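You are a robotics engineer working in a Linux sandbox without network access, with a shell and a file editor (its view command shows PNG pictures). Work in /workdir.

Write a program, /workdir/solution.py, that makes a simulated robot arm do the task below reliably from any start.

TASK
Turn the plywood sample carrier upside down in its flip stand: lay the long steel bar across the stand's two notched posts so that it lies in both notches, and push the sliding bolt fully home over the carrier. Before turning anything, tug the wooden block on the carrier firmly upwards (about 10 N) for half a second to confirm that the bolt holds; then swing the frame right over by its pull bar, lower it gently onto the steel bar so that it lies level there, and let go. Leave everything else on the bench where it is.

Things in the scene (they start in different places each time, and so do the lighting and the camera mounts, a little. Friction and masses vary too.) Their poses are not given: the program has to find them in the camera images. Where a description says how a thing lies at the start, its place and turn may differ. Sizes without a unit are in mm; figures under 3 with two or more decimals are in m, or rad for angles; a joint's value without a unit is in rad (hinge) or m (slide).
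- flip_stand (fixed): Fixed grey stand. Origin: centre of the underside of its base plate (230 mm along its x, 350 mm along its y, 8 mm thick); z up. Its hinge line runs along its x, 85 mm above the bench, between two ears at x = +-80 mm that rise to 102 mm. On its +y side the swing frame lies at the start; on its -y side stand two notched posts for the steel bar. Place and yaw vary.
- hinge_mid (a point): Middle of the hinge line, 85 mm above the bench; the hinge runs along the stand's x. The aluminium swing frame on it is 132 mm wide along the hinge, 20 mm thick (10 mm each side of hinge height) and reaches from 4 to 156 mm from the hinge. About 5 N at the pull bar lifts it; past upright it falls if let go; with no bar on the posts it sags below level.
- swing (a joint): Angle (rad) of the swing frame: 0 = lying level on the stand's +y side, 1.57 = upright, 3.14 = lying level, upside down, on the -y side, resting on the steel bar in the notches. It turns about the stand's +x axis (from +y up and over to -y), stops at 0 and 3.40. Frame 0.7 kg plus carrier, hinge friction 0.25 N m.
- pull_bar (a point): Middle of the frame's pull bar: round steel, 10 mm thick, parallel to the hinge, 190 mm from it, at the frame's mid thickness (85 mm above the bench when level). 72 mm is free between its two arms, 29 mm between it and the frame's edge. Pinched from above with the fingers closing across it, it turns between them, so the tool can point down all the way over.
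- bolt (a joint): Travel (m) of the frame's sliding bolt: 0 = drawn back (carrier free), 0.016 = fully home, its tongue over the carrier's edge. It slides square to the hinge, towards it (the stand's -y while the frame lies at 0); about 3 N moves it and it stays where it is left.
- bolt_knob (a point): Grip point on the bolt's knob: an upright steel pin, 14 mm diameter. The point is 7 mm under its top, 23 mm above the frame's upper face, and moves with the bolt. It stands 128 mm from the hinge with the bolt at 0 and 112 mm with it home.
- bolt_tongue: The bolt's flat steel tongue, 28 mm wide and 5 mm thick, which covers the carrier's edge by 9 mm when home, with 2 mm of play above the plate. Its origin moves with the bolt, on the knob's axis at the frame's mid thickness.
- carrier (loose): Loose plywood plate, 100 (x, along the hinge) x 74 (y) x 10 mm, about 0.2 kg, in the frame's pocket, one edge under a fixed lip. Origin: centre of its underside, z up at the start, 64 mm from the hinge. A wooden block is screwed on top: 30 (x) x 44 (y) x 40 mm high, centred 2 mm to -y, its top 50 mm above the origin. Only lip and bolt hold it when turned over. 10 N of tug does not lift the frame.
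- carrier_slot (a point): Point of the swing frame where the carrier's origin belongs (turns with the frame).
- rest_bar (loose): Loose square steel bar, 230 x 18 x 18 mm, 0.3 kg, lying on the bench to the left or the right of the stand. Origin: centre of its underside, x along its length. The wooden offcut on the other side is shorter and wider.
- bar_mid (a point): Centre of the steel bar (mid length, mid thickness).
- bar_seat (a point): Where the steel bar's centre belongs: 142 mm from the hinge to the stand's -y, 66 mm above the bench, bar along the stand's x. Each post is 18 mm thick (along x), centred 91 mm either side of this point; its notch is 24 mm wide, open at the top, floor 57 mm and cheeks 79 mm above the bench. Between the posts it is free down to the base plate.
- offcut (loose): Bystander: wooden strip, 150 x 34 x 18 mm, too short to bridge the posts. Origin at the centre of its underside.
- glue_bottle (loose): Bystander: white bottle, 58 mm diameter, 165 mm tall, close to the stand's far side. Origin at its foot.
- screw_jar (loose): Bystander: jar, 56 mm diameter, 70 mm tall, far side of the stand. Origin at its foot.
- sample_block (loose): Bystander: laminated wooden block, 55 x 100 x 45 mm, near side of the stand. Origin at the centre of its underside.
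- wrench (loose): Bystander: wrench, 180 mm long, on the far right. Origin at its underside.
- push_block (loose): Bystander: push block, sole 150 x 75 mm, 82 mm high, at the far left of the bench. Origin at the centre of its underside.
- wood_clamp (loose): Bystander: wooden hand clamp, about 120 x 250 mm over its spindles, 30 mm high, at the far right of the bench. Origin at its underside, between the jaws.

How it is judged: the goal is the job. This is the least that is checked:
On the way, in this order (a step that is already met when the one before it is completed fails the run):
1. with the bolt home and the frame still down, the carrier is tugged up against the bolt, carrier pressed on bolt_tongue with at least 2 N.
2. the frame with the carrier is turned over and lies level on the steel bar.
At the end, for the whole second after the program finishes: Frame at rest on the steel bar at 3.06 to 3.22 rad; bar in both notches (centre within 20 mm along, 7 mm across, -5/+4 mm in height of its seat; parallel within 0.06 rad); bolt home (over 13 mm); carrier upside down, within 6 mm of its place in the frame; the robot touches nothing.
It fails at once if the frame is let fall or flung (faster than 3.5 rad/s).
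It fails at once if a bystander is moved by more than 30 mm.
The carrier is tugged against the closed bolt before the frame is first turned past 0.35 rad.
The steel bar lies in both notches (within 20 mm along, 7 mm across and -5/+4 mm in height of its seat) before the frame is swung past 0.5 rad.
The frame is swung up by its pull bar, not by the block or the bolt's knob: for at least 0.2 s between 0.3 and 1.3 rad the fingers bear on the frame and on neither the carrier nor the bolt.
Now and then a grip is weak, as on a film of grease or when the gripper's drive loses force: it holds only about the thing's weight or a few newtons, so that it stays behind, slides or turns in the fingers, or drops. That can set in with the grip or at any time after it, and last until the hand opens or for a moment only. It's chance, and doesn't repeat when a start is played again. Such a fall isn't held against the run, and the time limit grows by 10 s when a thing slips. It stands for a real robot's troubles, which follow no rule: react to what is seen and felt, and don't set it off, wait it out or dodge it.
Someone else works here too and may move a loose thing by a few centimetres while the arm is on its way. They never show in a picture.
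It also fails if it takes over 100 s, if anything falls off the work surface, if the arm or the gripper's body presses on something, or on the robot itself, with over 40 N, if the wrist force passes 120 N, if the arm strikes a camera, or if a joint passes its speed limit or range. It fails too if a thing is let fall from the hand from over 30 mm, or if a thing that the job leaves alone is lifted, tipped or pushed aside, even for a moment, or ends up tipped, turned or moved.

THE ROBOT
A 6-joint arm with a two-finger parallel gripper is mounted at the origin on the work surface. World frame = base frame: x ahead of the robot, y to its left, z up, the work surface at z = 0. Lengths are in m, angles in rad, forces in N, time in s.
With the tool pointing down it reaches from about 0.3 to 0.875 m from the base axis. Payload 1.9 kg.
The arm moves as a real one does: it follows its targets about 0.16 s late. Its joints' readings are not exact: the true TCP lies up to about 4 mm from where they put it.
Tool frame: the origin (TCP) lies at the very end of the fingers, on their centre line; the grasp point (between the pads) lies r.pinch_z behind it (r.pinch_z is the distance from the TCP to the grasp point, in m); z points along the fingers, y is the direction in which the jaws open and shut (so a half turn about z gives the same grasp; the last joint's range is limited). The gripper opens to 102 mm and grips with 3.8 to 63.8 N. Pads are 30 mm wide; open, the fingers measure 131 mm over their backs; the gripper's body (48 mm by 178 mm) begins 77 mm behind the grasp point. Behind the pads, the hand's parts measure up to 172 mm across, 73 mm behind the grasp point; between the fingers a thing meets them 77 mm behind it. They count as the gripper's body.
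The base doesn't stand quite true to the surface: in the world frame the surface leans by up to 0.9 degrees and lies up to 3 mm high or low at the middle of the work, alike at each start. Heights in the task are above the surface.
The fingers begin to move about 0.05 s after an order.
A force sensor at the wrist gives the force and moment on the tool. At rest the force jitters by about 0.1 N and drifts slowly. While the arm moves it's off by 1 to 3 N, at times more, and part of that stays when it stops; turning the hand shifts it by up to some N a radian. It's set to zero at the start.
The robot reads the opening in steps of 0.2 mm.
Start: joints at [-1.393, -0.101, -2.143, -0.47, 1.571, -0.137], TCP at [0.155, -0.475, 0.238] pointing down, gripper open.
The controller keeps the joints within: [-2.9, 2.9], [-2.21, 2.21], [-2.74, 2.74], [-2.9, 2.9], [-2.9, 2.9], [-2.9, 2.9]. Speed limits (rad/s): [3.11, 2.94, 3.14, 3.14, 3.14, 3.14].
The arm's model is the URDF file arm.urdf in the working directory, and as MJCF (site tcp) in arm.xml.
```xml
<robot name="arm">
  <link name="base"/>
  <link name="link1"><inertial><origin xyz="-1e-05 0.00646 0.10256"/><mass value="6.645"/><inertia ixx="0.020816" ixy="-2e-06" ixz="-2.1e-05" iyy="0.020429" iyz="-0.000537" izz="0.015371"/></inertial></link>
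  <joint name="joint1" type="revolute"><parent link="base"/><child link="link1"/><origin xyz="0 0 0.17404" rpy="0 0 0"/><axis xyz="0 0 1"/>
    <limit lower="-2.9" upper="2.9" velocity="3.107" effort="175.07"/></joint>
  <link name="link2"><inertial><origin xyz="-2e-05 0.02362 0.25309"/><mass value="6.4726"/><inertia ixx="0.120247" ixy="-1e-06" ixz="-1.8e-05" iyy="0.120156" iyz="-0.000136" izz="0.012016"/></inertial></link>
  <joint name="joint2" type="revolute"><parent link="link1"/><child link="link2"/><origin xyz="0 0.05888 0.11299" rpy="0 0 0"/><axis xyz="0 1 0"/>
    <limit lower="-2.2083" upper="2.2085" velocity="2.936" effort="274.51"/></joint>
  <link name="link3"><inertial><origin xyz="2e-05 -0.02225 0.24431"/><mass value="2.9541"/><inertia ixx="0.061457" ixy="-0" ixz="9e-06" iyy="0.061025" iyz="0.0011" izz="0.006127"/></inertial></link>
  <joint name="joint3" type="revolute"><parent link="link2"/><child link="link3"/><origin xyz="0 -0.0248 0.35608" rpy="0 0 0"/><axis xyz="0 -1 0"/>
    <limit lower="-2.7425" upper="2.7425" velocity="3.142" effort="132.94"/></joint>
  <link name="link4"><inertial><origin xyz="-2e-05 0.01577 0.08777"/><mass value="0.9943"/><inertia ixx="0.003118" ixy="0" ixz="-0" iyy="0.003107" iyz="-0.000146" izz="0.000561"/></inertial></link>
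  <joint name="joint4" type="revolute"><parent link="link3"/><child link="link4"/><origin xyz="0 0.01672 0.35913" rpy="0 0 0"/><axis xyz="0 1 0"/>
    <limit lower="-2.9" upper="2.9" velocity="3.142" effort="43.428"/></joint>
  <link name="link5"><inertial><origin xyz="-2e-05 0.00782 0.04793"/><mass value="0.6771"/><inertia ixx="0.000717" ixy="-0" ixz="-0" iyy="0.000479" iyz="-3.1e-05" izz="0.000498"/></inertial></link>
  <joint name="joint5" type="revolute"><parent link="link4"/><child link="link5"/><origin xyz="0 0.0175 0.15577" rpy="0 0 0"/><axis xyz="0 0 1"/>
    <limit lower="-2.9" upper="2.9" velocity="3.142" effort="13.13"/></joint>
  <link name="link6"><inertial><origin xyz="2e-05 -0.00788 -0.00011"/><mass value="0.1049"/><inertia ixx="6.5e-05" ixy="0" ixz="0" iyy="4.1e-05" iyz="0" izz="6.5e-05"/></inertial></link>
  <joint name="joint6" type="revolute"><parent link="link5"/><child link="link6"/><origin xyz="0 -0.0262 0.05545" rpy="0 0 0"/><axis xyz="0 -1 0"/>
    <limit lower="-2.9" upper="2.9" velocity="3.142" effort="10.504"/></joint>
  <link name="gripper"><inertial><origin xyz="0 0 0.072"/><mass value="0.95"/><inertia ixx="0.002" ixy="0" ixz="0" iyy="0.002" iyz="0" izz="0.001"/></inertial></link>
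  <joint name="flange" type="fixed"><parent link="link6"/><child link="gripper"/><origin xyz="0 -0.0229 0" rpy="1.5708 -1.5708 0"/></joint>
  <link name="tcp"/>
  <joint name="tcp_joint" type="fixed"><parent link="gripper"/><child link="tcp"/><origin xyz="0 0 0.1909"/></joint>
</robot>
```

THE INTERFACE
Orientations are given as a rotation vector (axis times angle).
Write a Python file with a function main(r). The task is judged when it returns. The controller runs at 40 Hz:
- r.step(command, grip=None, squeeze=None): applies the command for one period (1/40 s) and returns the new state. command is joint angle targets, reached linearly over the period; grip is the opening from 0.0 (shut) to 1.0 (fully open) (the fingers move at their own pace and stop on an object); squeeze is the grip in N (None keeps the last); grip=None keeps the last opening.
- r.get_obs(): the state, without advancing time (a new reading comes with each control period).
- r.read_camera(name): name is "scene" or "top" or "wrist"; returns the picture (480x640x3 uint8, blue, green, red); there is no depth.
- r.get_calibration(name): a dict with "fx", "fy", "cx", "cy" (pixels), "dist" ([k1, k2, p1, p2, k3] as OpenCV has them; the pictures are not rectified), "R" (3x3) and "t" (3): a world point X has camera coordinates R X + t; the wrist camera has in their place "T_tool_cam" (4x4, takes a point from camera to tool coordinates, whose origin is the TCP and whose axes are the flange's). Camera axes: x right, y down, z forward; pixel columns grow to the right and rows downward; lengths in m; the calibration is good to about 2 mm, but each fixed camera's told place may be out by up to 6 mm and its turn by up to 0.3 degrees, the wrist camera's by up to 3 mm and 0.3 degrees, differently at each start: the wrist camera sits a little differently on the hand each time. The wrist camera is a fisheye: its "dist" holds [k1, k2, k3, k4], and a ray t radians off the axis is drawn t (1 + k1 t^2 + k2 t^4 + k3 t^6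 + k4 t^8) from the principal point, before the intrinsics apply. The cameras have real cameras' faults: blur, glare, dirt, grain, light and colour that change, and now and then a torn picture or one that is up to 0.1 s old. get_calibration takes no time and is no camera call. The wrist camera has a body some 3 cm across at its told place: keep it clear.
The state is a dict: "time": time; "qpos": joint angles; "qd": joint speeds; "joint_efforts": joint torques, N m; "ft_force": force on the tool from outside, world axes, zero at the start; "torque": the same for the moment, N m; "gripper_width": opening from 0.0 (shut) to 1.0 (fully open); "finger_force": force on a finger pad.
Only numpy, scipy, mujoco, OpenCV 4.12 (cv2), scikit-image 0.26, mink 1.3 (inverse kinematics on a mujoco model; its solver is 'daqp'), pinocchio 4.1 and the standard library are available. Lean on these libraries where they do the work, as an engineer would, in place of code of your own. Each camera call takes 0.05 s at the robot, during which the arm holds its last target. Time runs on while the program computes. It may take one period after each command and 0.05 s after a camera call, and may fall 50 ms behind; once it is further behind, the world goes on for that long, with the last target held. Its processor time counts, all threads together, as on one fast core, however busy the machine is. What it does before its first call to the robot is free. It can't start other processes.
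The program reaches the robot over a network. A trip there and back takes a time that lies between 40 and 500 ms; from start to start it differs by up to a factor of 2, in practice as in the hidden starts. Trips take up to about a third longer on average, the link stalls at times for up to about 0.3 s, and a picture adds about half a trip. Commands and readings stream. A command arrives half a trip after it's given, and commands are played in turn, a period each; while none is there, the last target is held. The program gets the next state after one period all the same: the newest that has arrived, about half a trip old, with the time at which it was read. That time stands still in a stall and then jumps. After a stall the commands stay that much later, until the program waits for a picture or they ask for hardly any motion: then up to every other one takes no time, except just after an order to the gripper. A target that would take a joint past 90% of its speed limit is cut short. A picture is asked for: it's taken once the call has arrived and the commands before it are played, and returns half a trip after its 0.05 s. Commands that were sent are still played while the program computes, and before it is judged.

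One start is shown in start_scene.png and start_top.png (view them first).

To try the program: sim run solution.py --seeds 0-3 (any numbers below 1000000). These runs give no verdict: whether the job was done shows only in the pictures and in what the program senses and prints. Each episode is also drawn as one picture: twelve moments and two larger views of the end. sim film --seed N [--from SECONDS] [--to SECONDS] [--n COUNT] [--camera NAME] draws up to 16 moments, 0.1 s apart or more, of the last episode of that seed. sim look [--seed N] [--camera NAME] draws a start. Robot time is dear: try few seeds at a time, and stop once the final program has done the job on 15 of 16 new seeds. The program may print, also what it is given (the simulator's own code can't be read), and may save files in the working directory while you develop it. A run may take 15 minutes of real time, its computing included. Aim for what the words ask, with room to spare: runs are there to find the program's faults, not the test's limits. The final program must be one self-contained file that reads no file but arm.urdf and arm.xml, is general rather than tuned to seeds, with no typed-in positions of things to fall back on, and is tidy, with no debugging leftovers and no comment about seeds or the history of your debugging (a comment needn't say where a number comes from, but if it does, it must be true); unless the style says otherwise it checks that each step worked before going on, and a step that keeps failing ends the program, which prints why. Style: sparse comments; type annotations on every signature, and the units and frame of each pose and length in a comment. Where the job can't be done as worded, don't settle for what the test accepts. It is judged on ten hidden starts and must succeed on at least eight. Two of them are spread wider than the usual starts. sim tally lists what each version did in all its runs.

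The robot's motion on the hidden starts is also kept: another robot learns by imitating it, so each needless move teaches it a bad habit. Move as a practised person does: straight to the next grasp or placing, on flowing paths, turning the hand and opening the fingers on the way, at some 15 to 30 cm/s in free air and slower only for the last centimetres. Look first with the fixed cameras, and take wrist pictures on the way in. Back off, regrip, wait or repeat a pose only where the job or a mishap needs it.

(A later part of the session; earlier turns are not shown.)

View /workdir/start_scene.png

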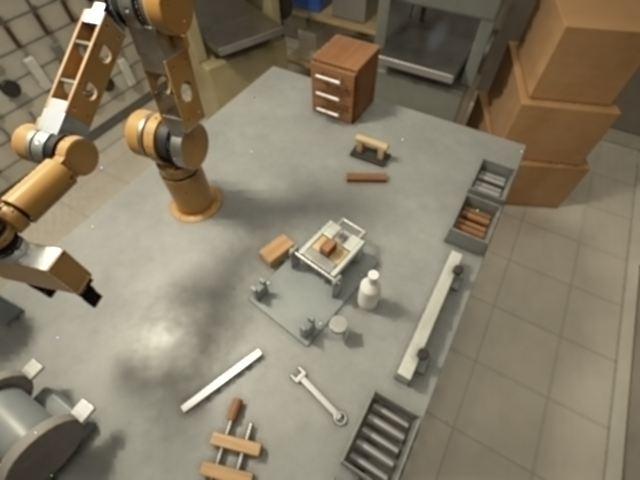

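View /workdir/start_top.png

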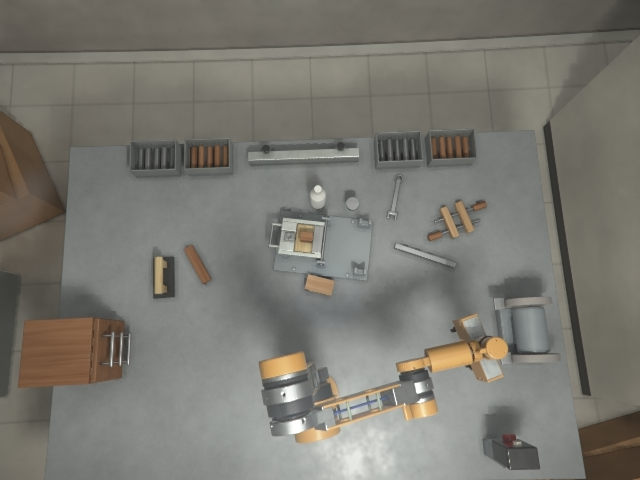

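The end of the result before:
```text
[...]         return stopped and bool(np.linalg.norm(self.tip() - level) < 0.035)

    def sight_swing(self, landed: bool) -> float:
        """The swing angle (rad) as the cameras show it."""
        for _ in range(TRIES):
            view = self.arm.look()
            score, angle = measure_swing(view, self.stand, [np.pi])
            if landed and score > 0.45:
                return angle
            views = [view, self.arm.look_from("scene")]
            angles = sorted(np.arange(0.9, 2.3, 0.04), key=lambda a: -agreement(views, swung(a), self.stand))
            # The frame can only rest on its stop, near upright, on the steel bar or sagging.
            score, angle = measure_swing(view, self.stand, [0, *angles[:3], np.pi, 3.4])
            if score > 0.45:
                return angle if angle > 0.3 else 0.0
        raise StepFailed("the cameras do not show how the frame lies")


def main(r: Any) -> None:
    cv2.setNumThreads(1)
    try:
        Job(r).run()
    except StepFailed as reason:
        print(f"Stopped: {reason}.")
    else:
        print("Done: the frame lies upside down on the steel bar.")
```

```bash
cd /workdir && mkdir -p data/cmp && for s in 1000 1001 1002 1003 1004 1005 1006 1007 1009 1010 1011 13 14; do for c in top scene; do o=$(sim film --seed $s --n 2 --camera $c 2>&1); f=$(echo "$o" | grep -o '[^ ]*\.png' | tail -1); [ -n "$f" ] && cp $f data/cmp/${c}_$s.png || echo "$s $c: $o"; done; done; echo "$o"; python3 -c "
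import cv2,glob
for f in sorted(glob.glob('data/cmp/*'))[:3]: print(f,cv2.imread(f).shape)"; ls data/cmp | wc -l
```

```text
picture: /workdir/pics/part_26_14.png
data/cmp/scene_1000.png (450, 1200, 3)
data/cmp/scene_1001.png (450, 1200, 3)
data/cmp/scene_1002.png (450, 1200, 3)
26
```

```bash
cd /workdir && cat > dev/cmp.py <<'E'
import cv2,numpy as np
S=[1000,1001,1002,1003,1004,1005,1006,1007,1009,1010,1011,13,14]
for cam,(x0,x1,y0,y1) in (('top',(110,500,115,310)),('scene',(90,450,100,430))):
    T=[]
    for s in S:
        im=cv2.imread(f'data/cmp/{cam}_{s}.png')
        a,b=[cv2.cvtColor(im[:,i*600:(i+1)*600],cv2.COLOR_BGR2GRAY).astype(np.float32)[y0:y1,x0:x1] for i in (0,1)]
        b*=np.median(a)/np.median(b)
        o=np.clip((np.dstack([b,b,a])-np.median(a))*2+128,0,255).astype(np.uint8)
        k=1.6 if cam=='top' else 1.3
        o=cv2.resize(o,None,fx=k,fy=k,interpolation=cv2.INTER_CUBIC)
        cv2.putText(o,str(s),(5,20),0,0.7,(0,255,255),2);T.append(o)
    n=3 if cam=='top' else 4
    while len(T)%n:T.append(T[0]*0)
    cv2.imwrite(f'pics/cmp_{cam}.png',np.vstack([np.hstack(T[i:i+n]) for i in range(0,len(T),n)]))
E
python3 dev/cmp.py
```

View /workdir/pics/cmp_top.png

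View /workdir/pics/cmp_scene.png

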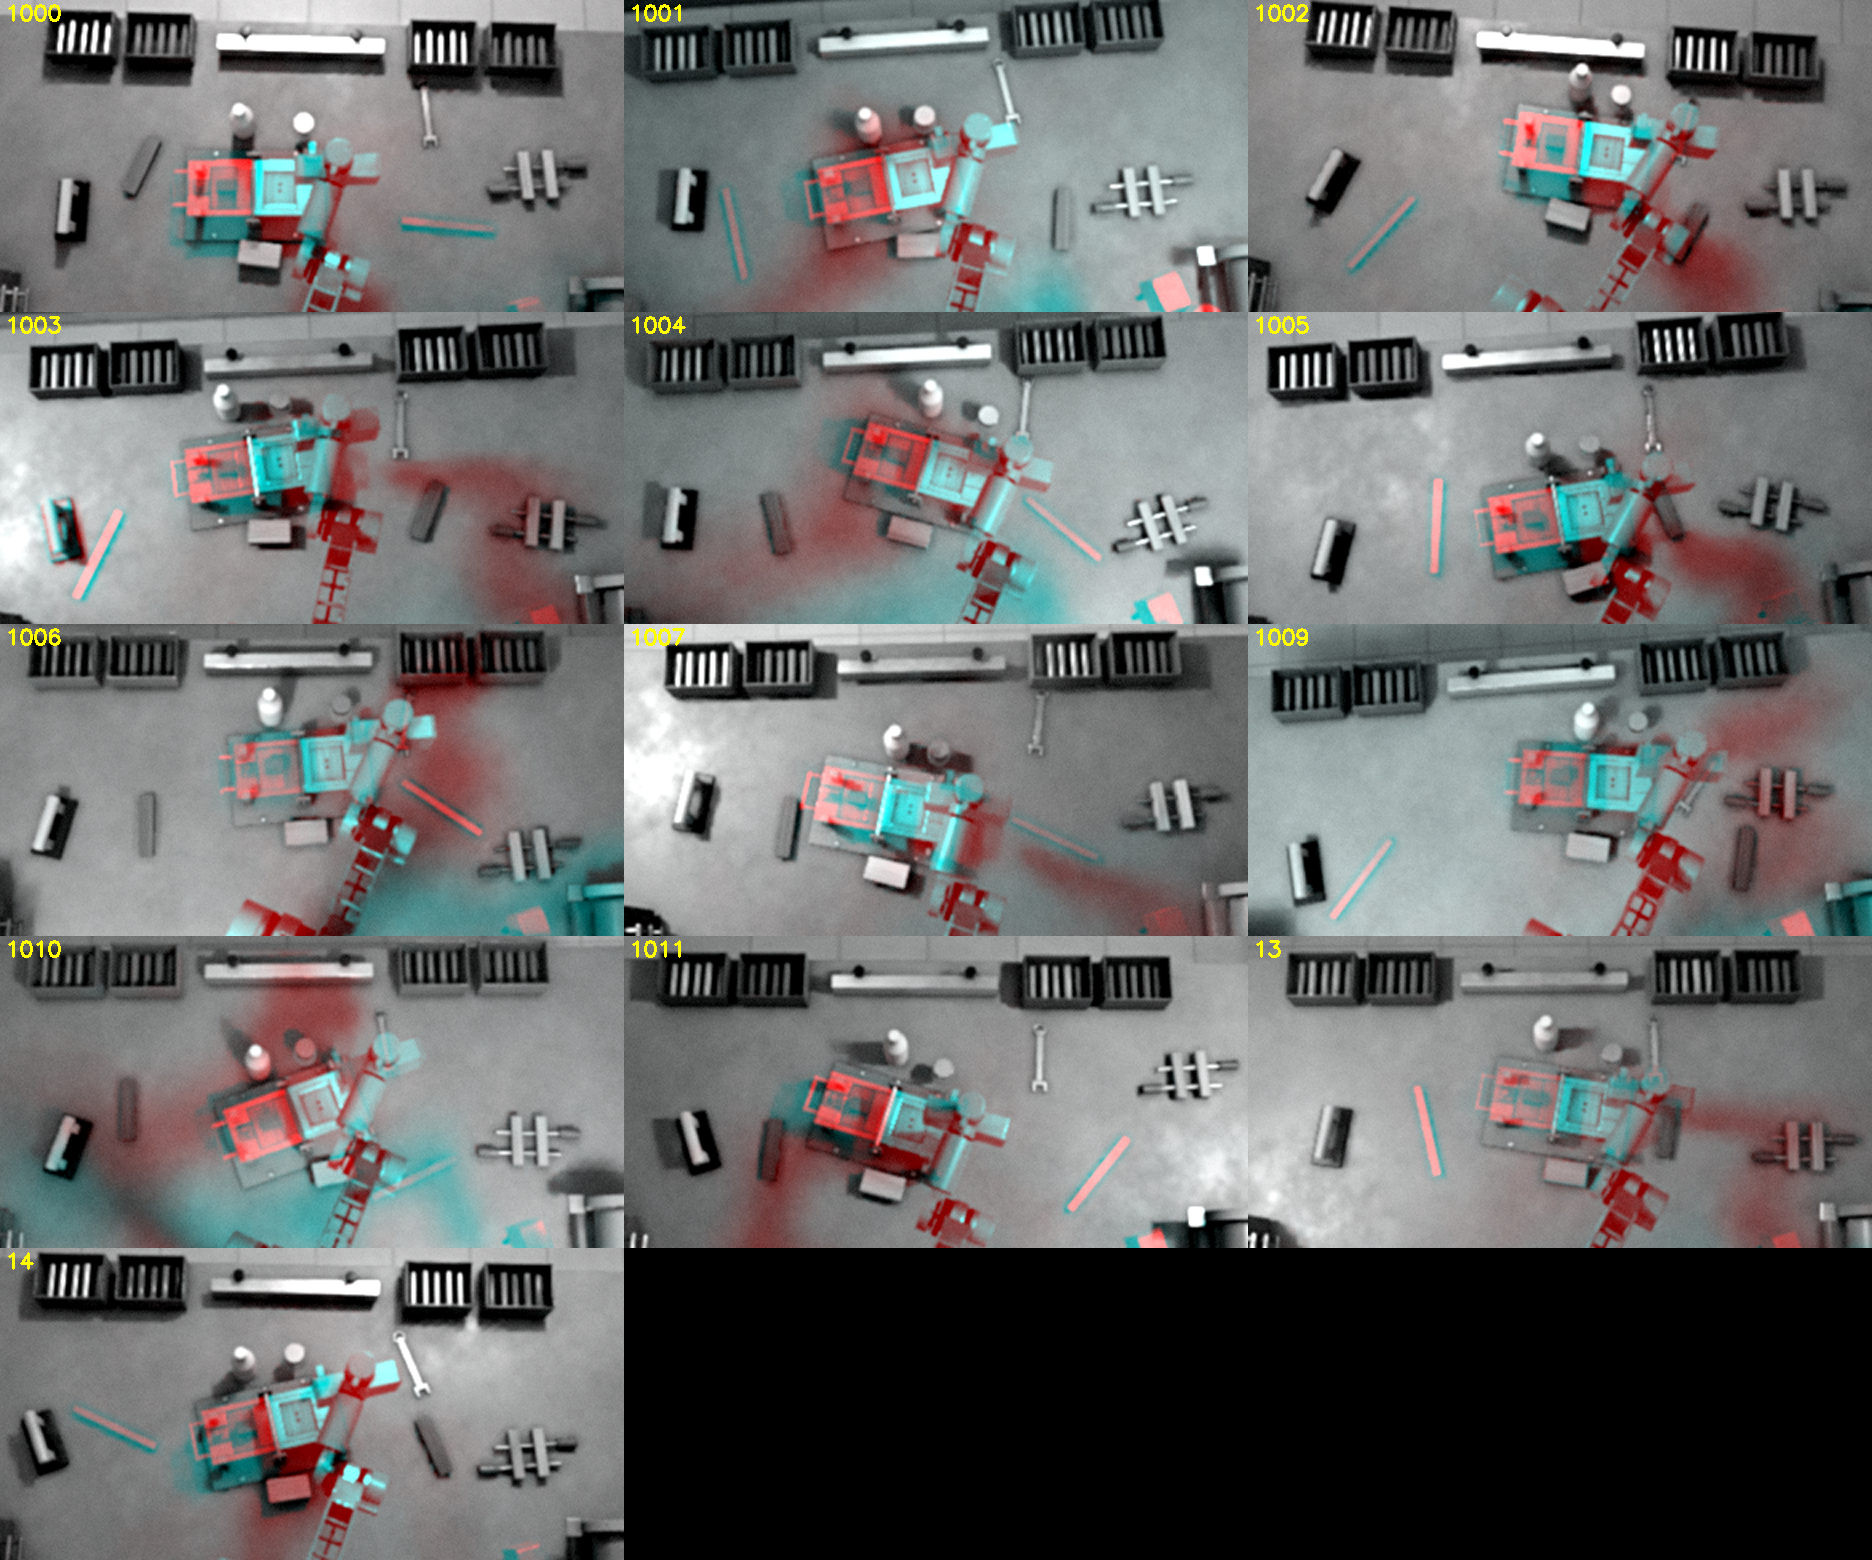

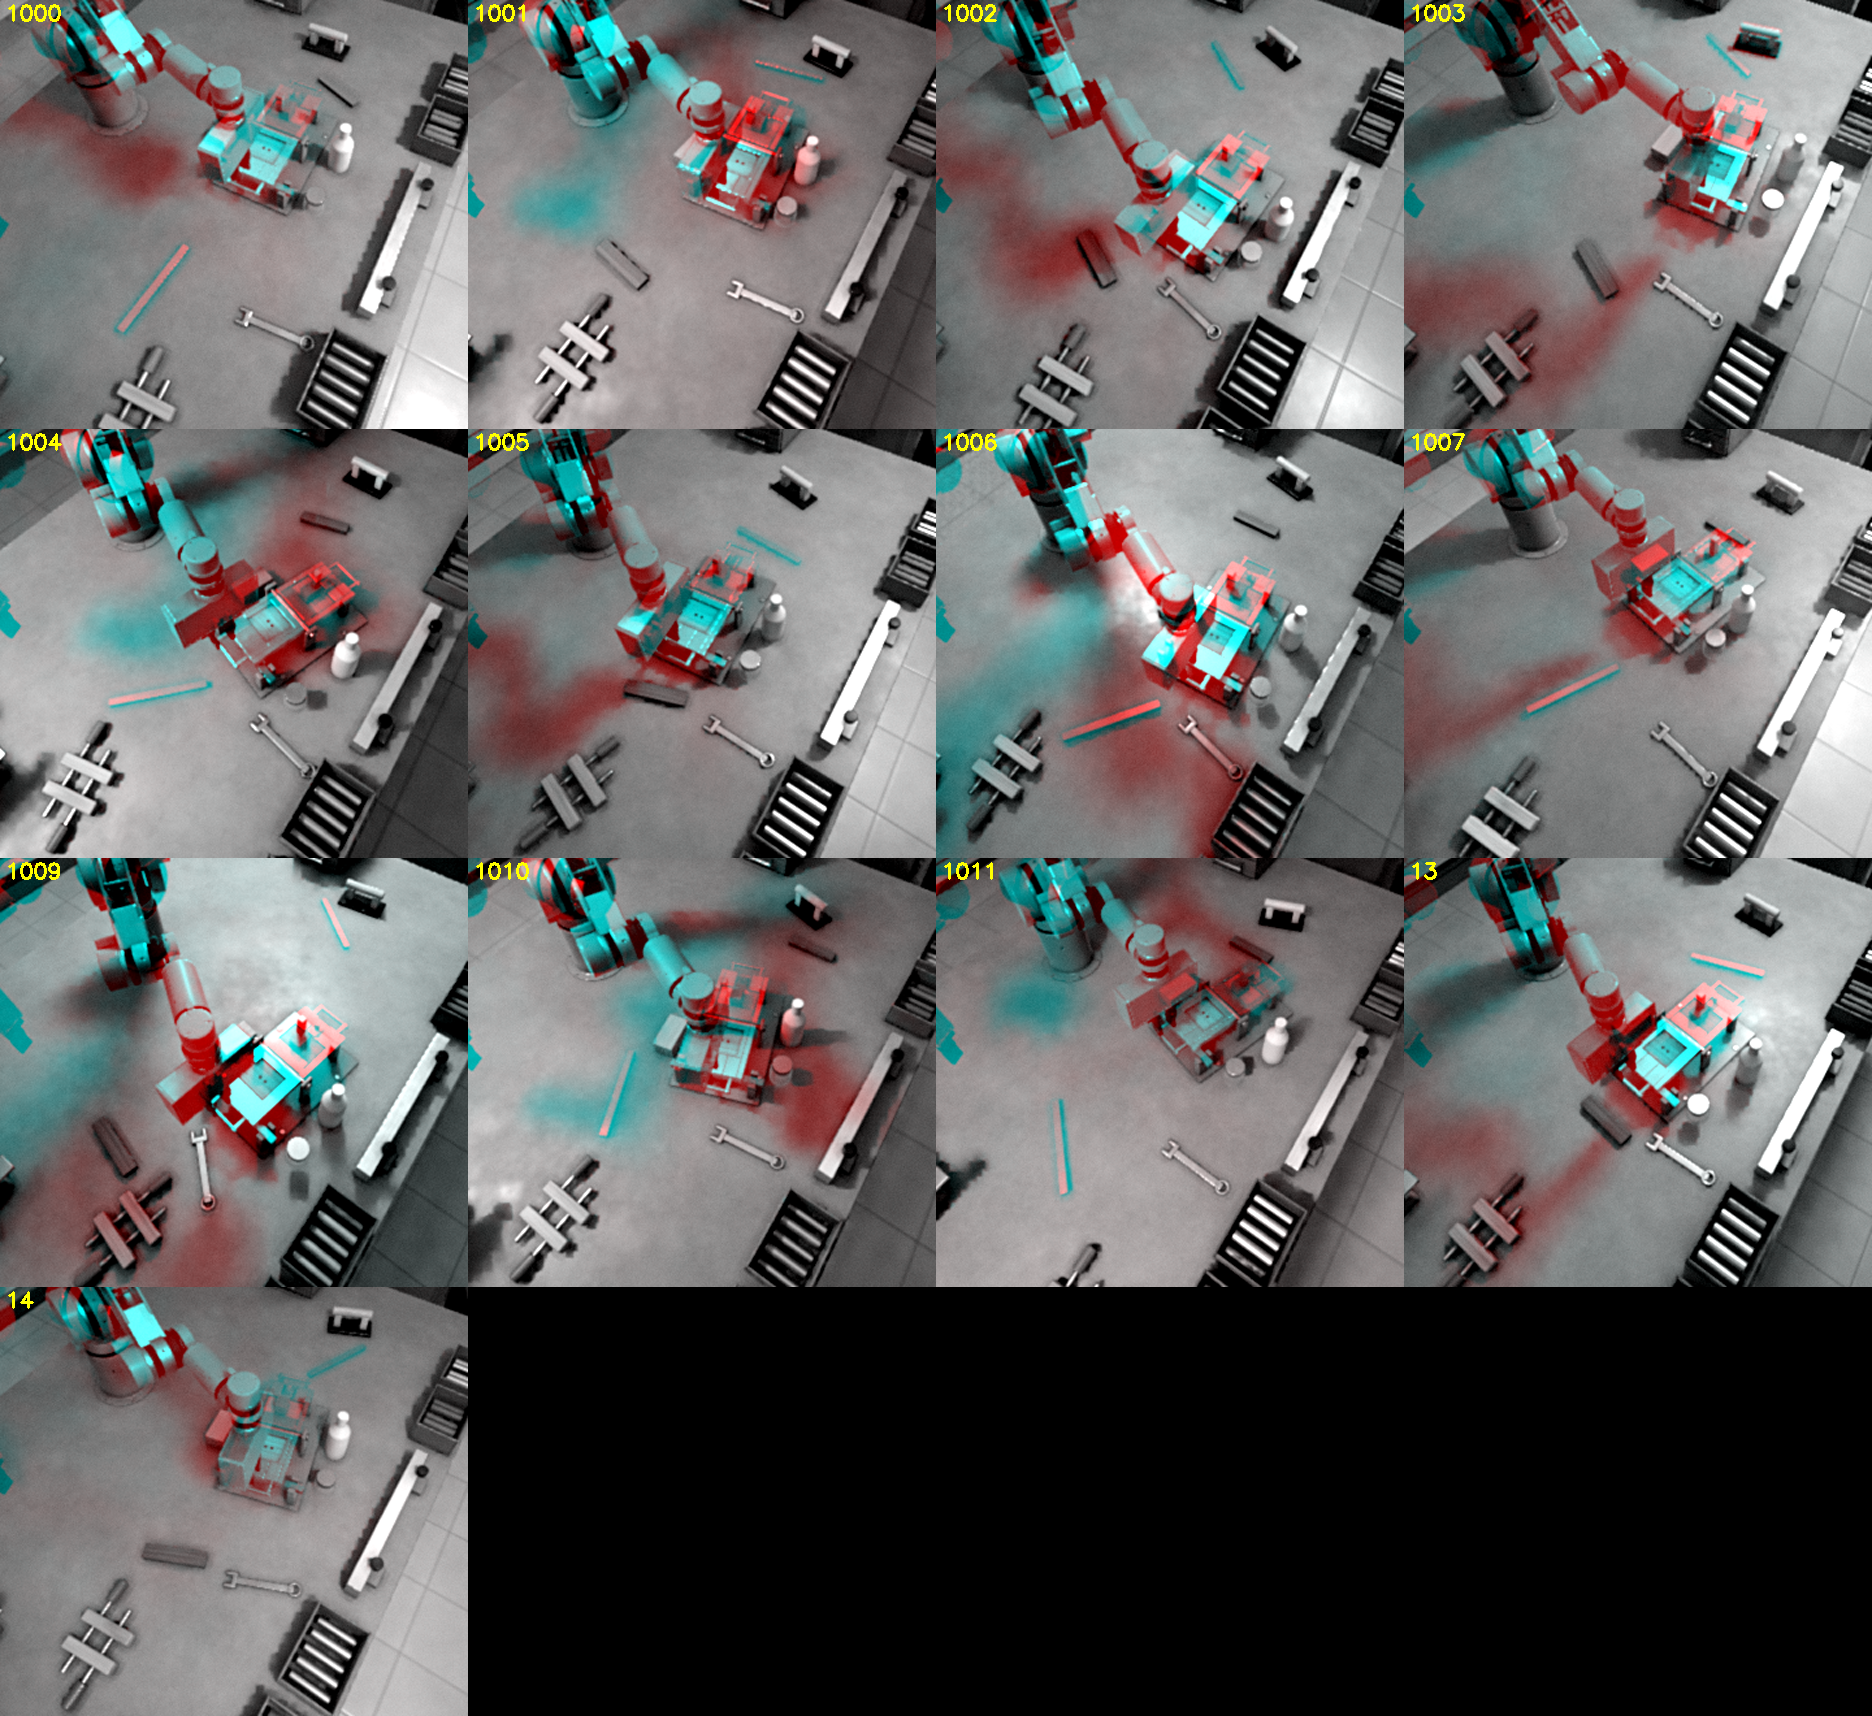

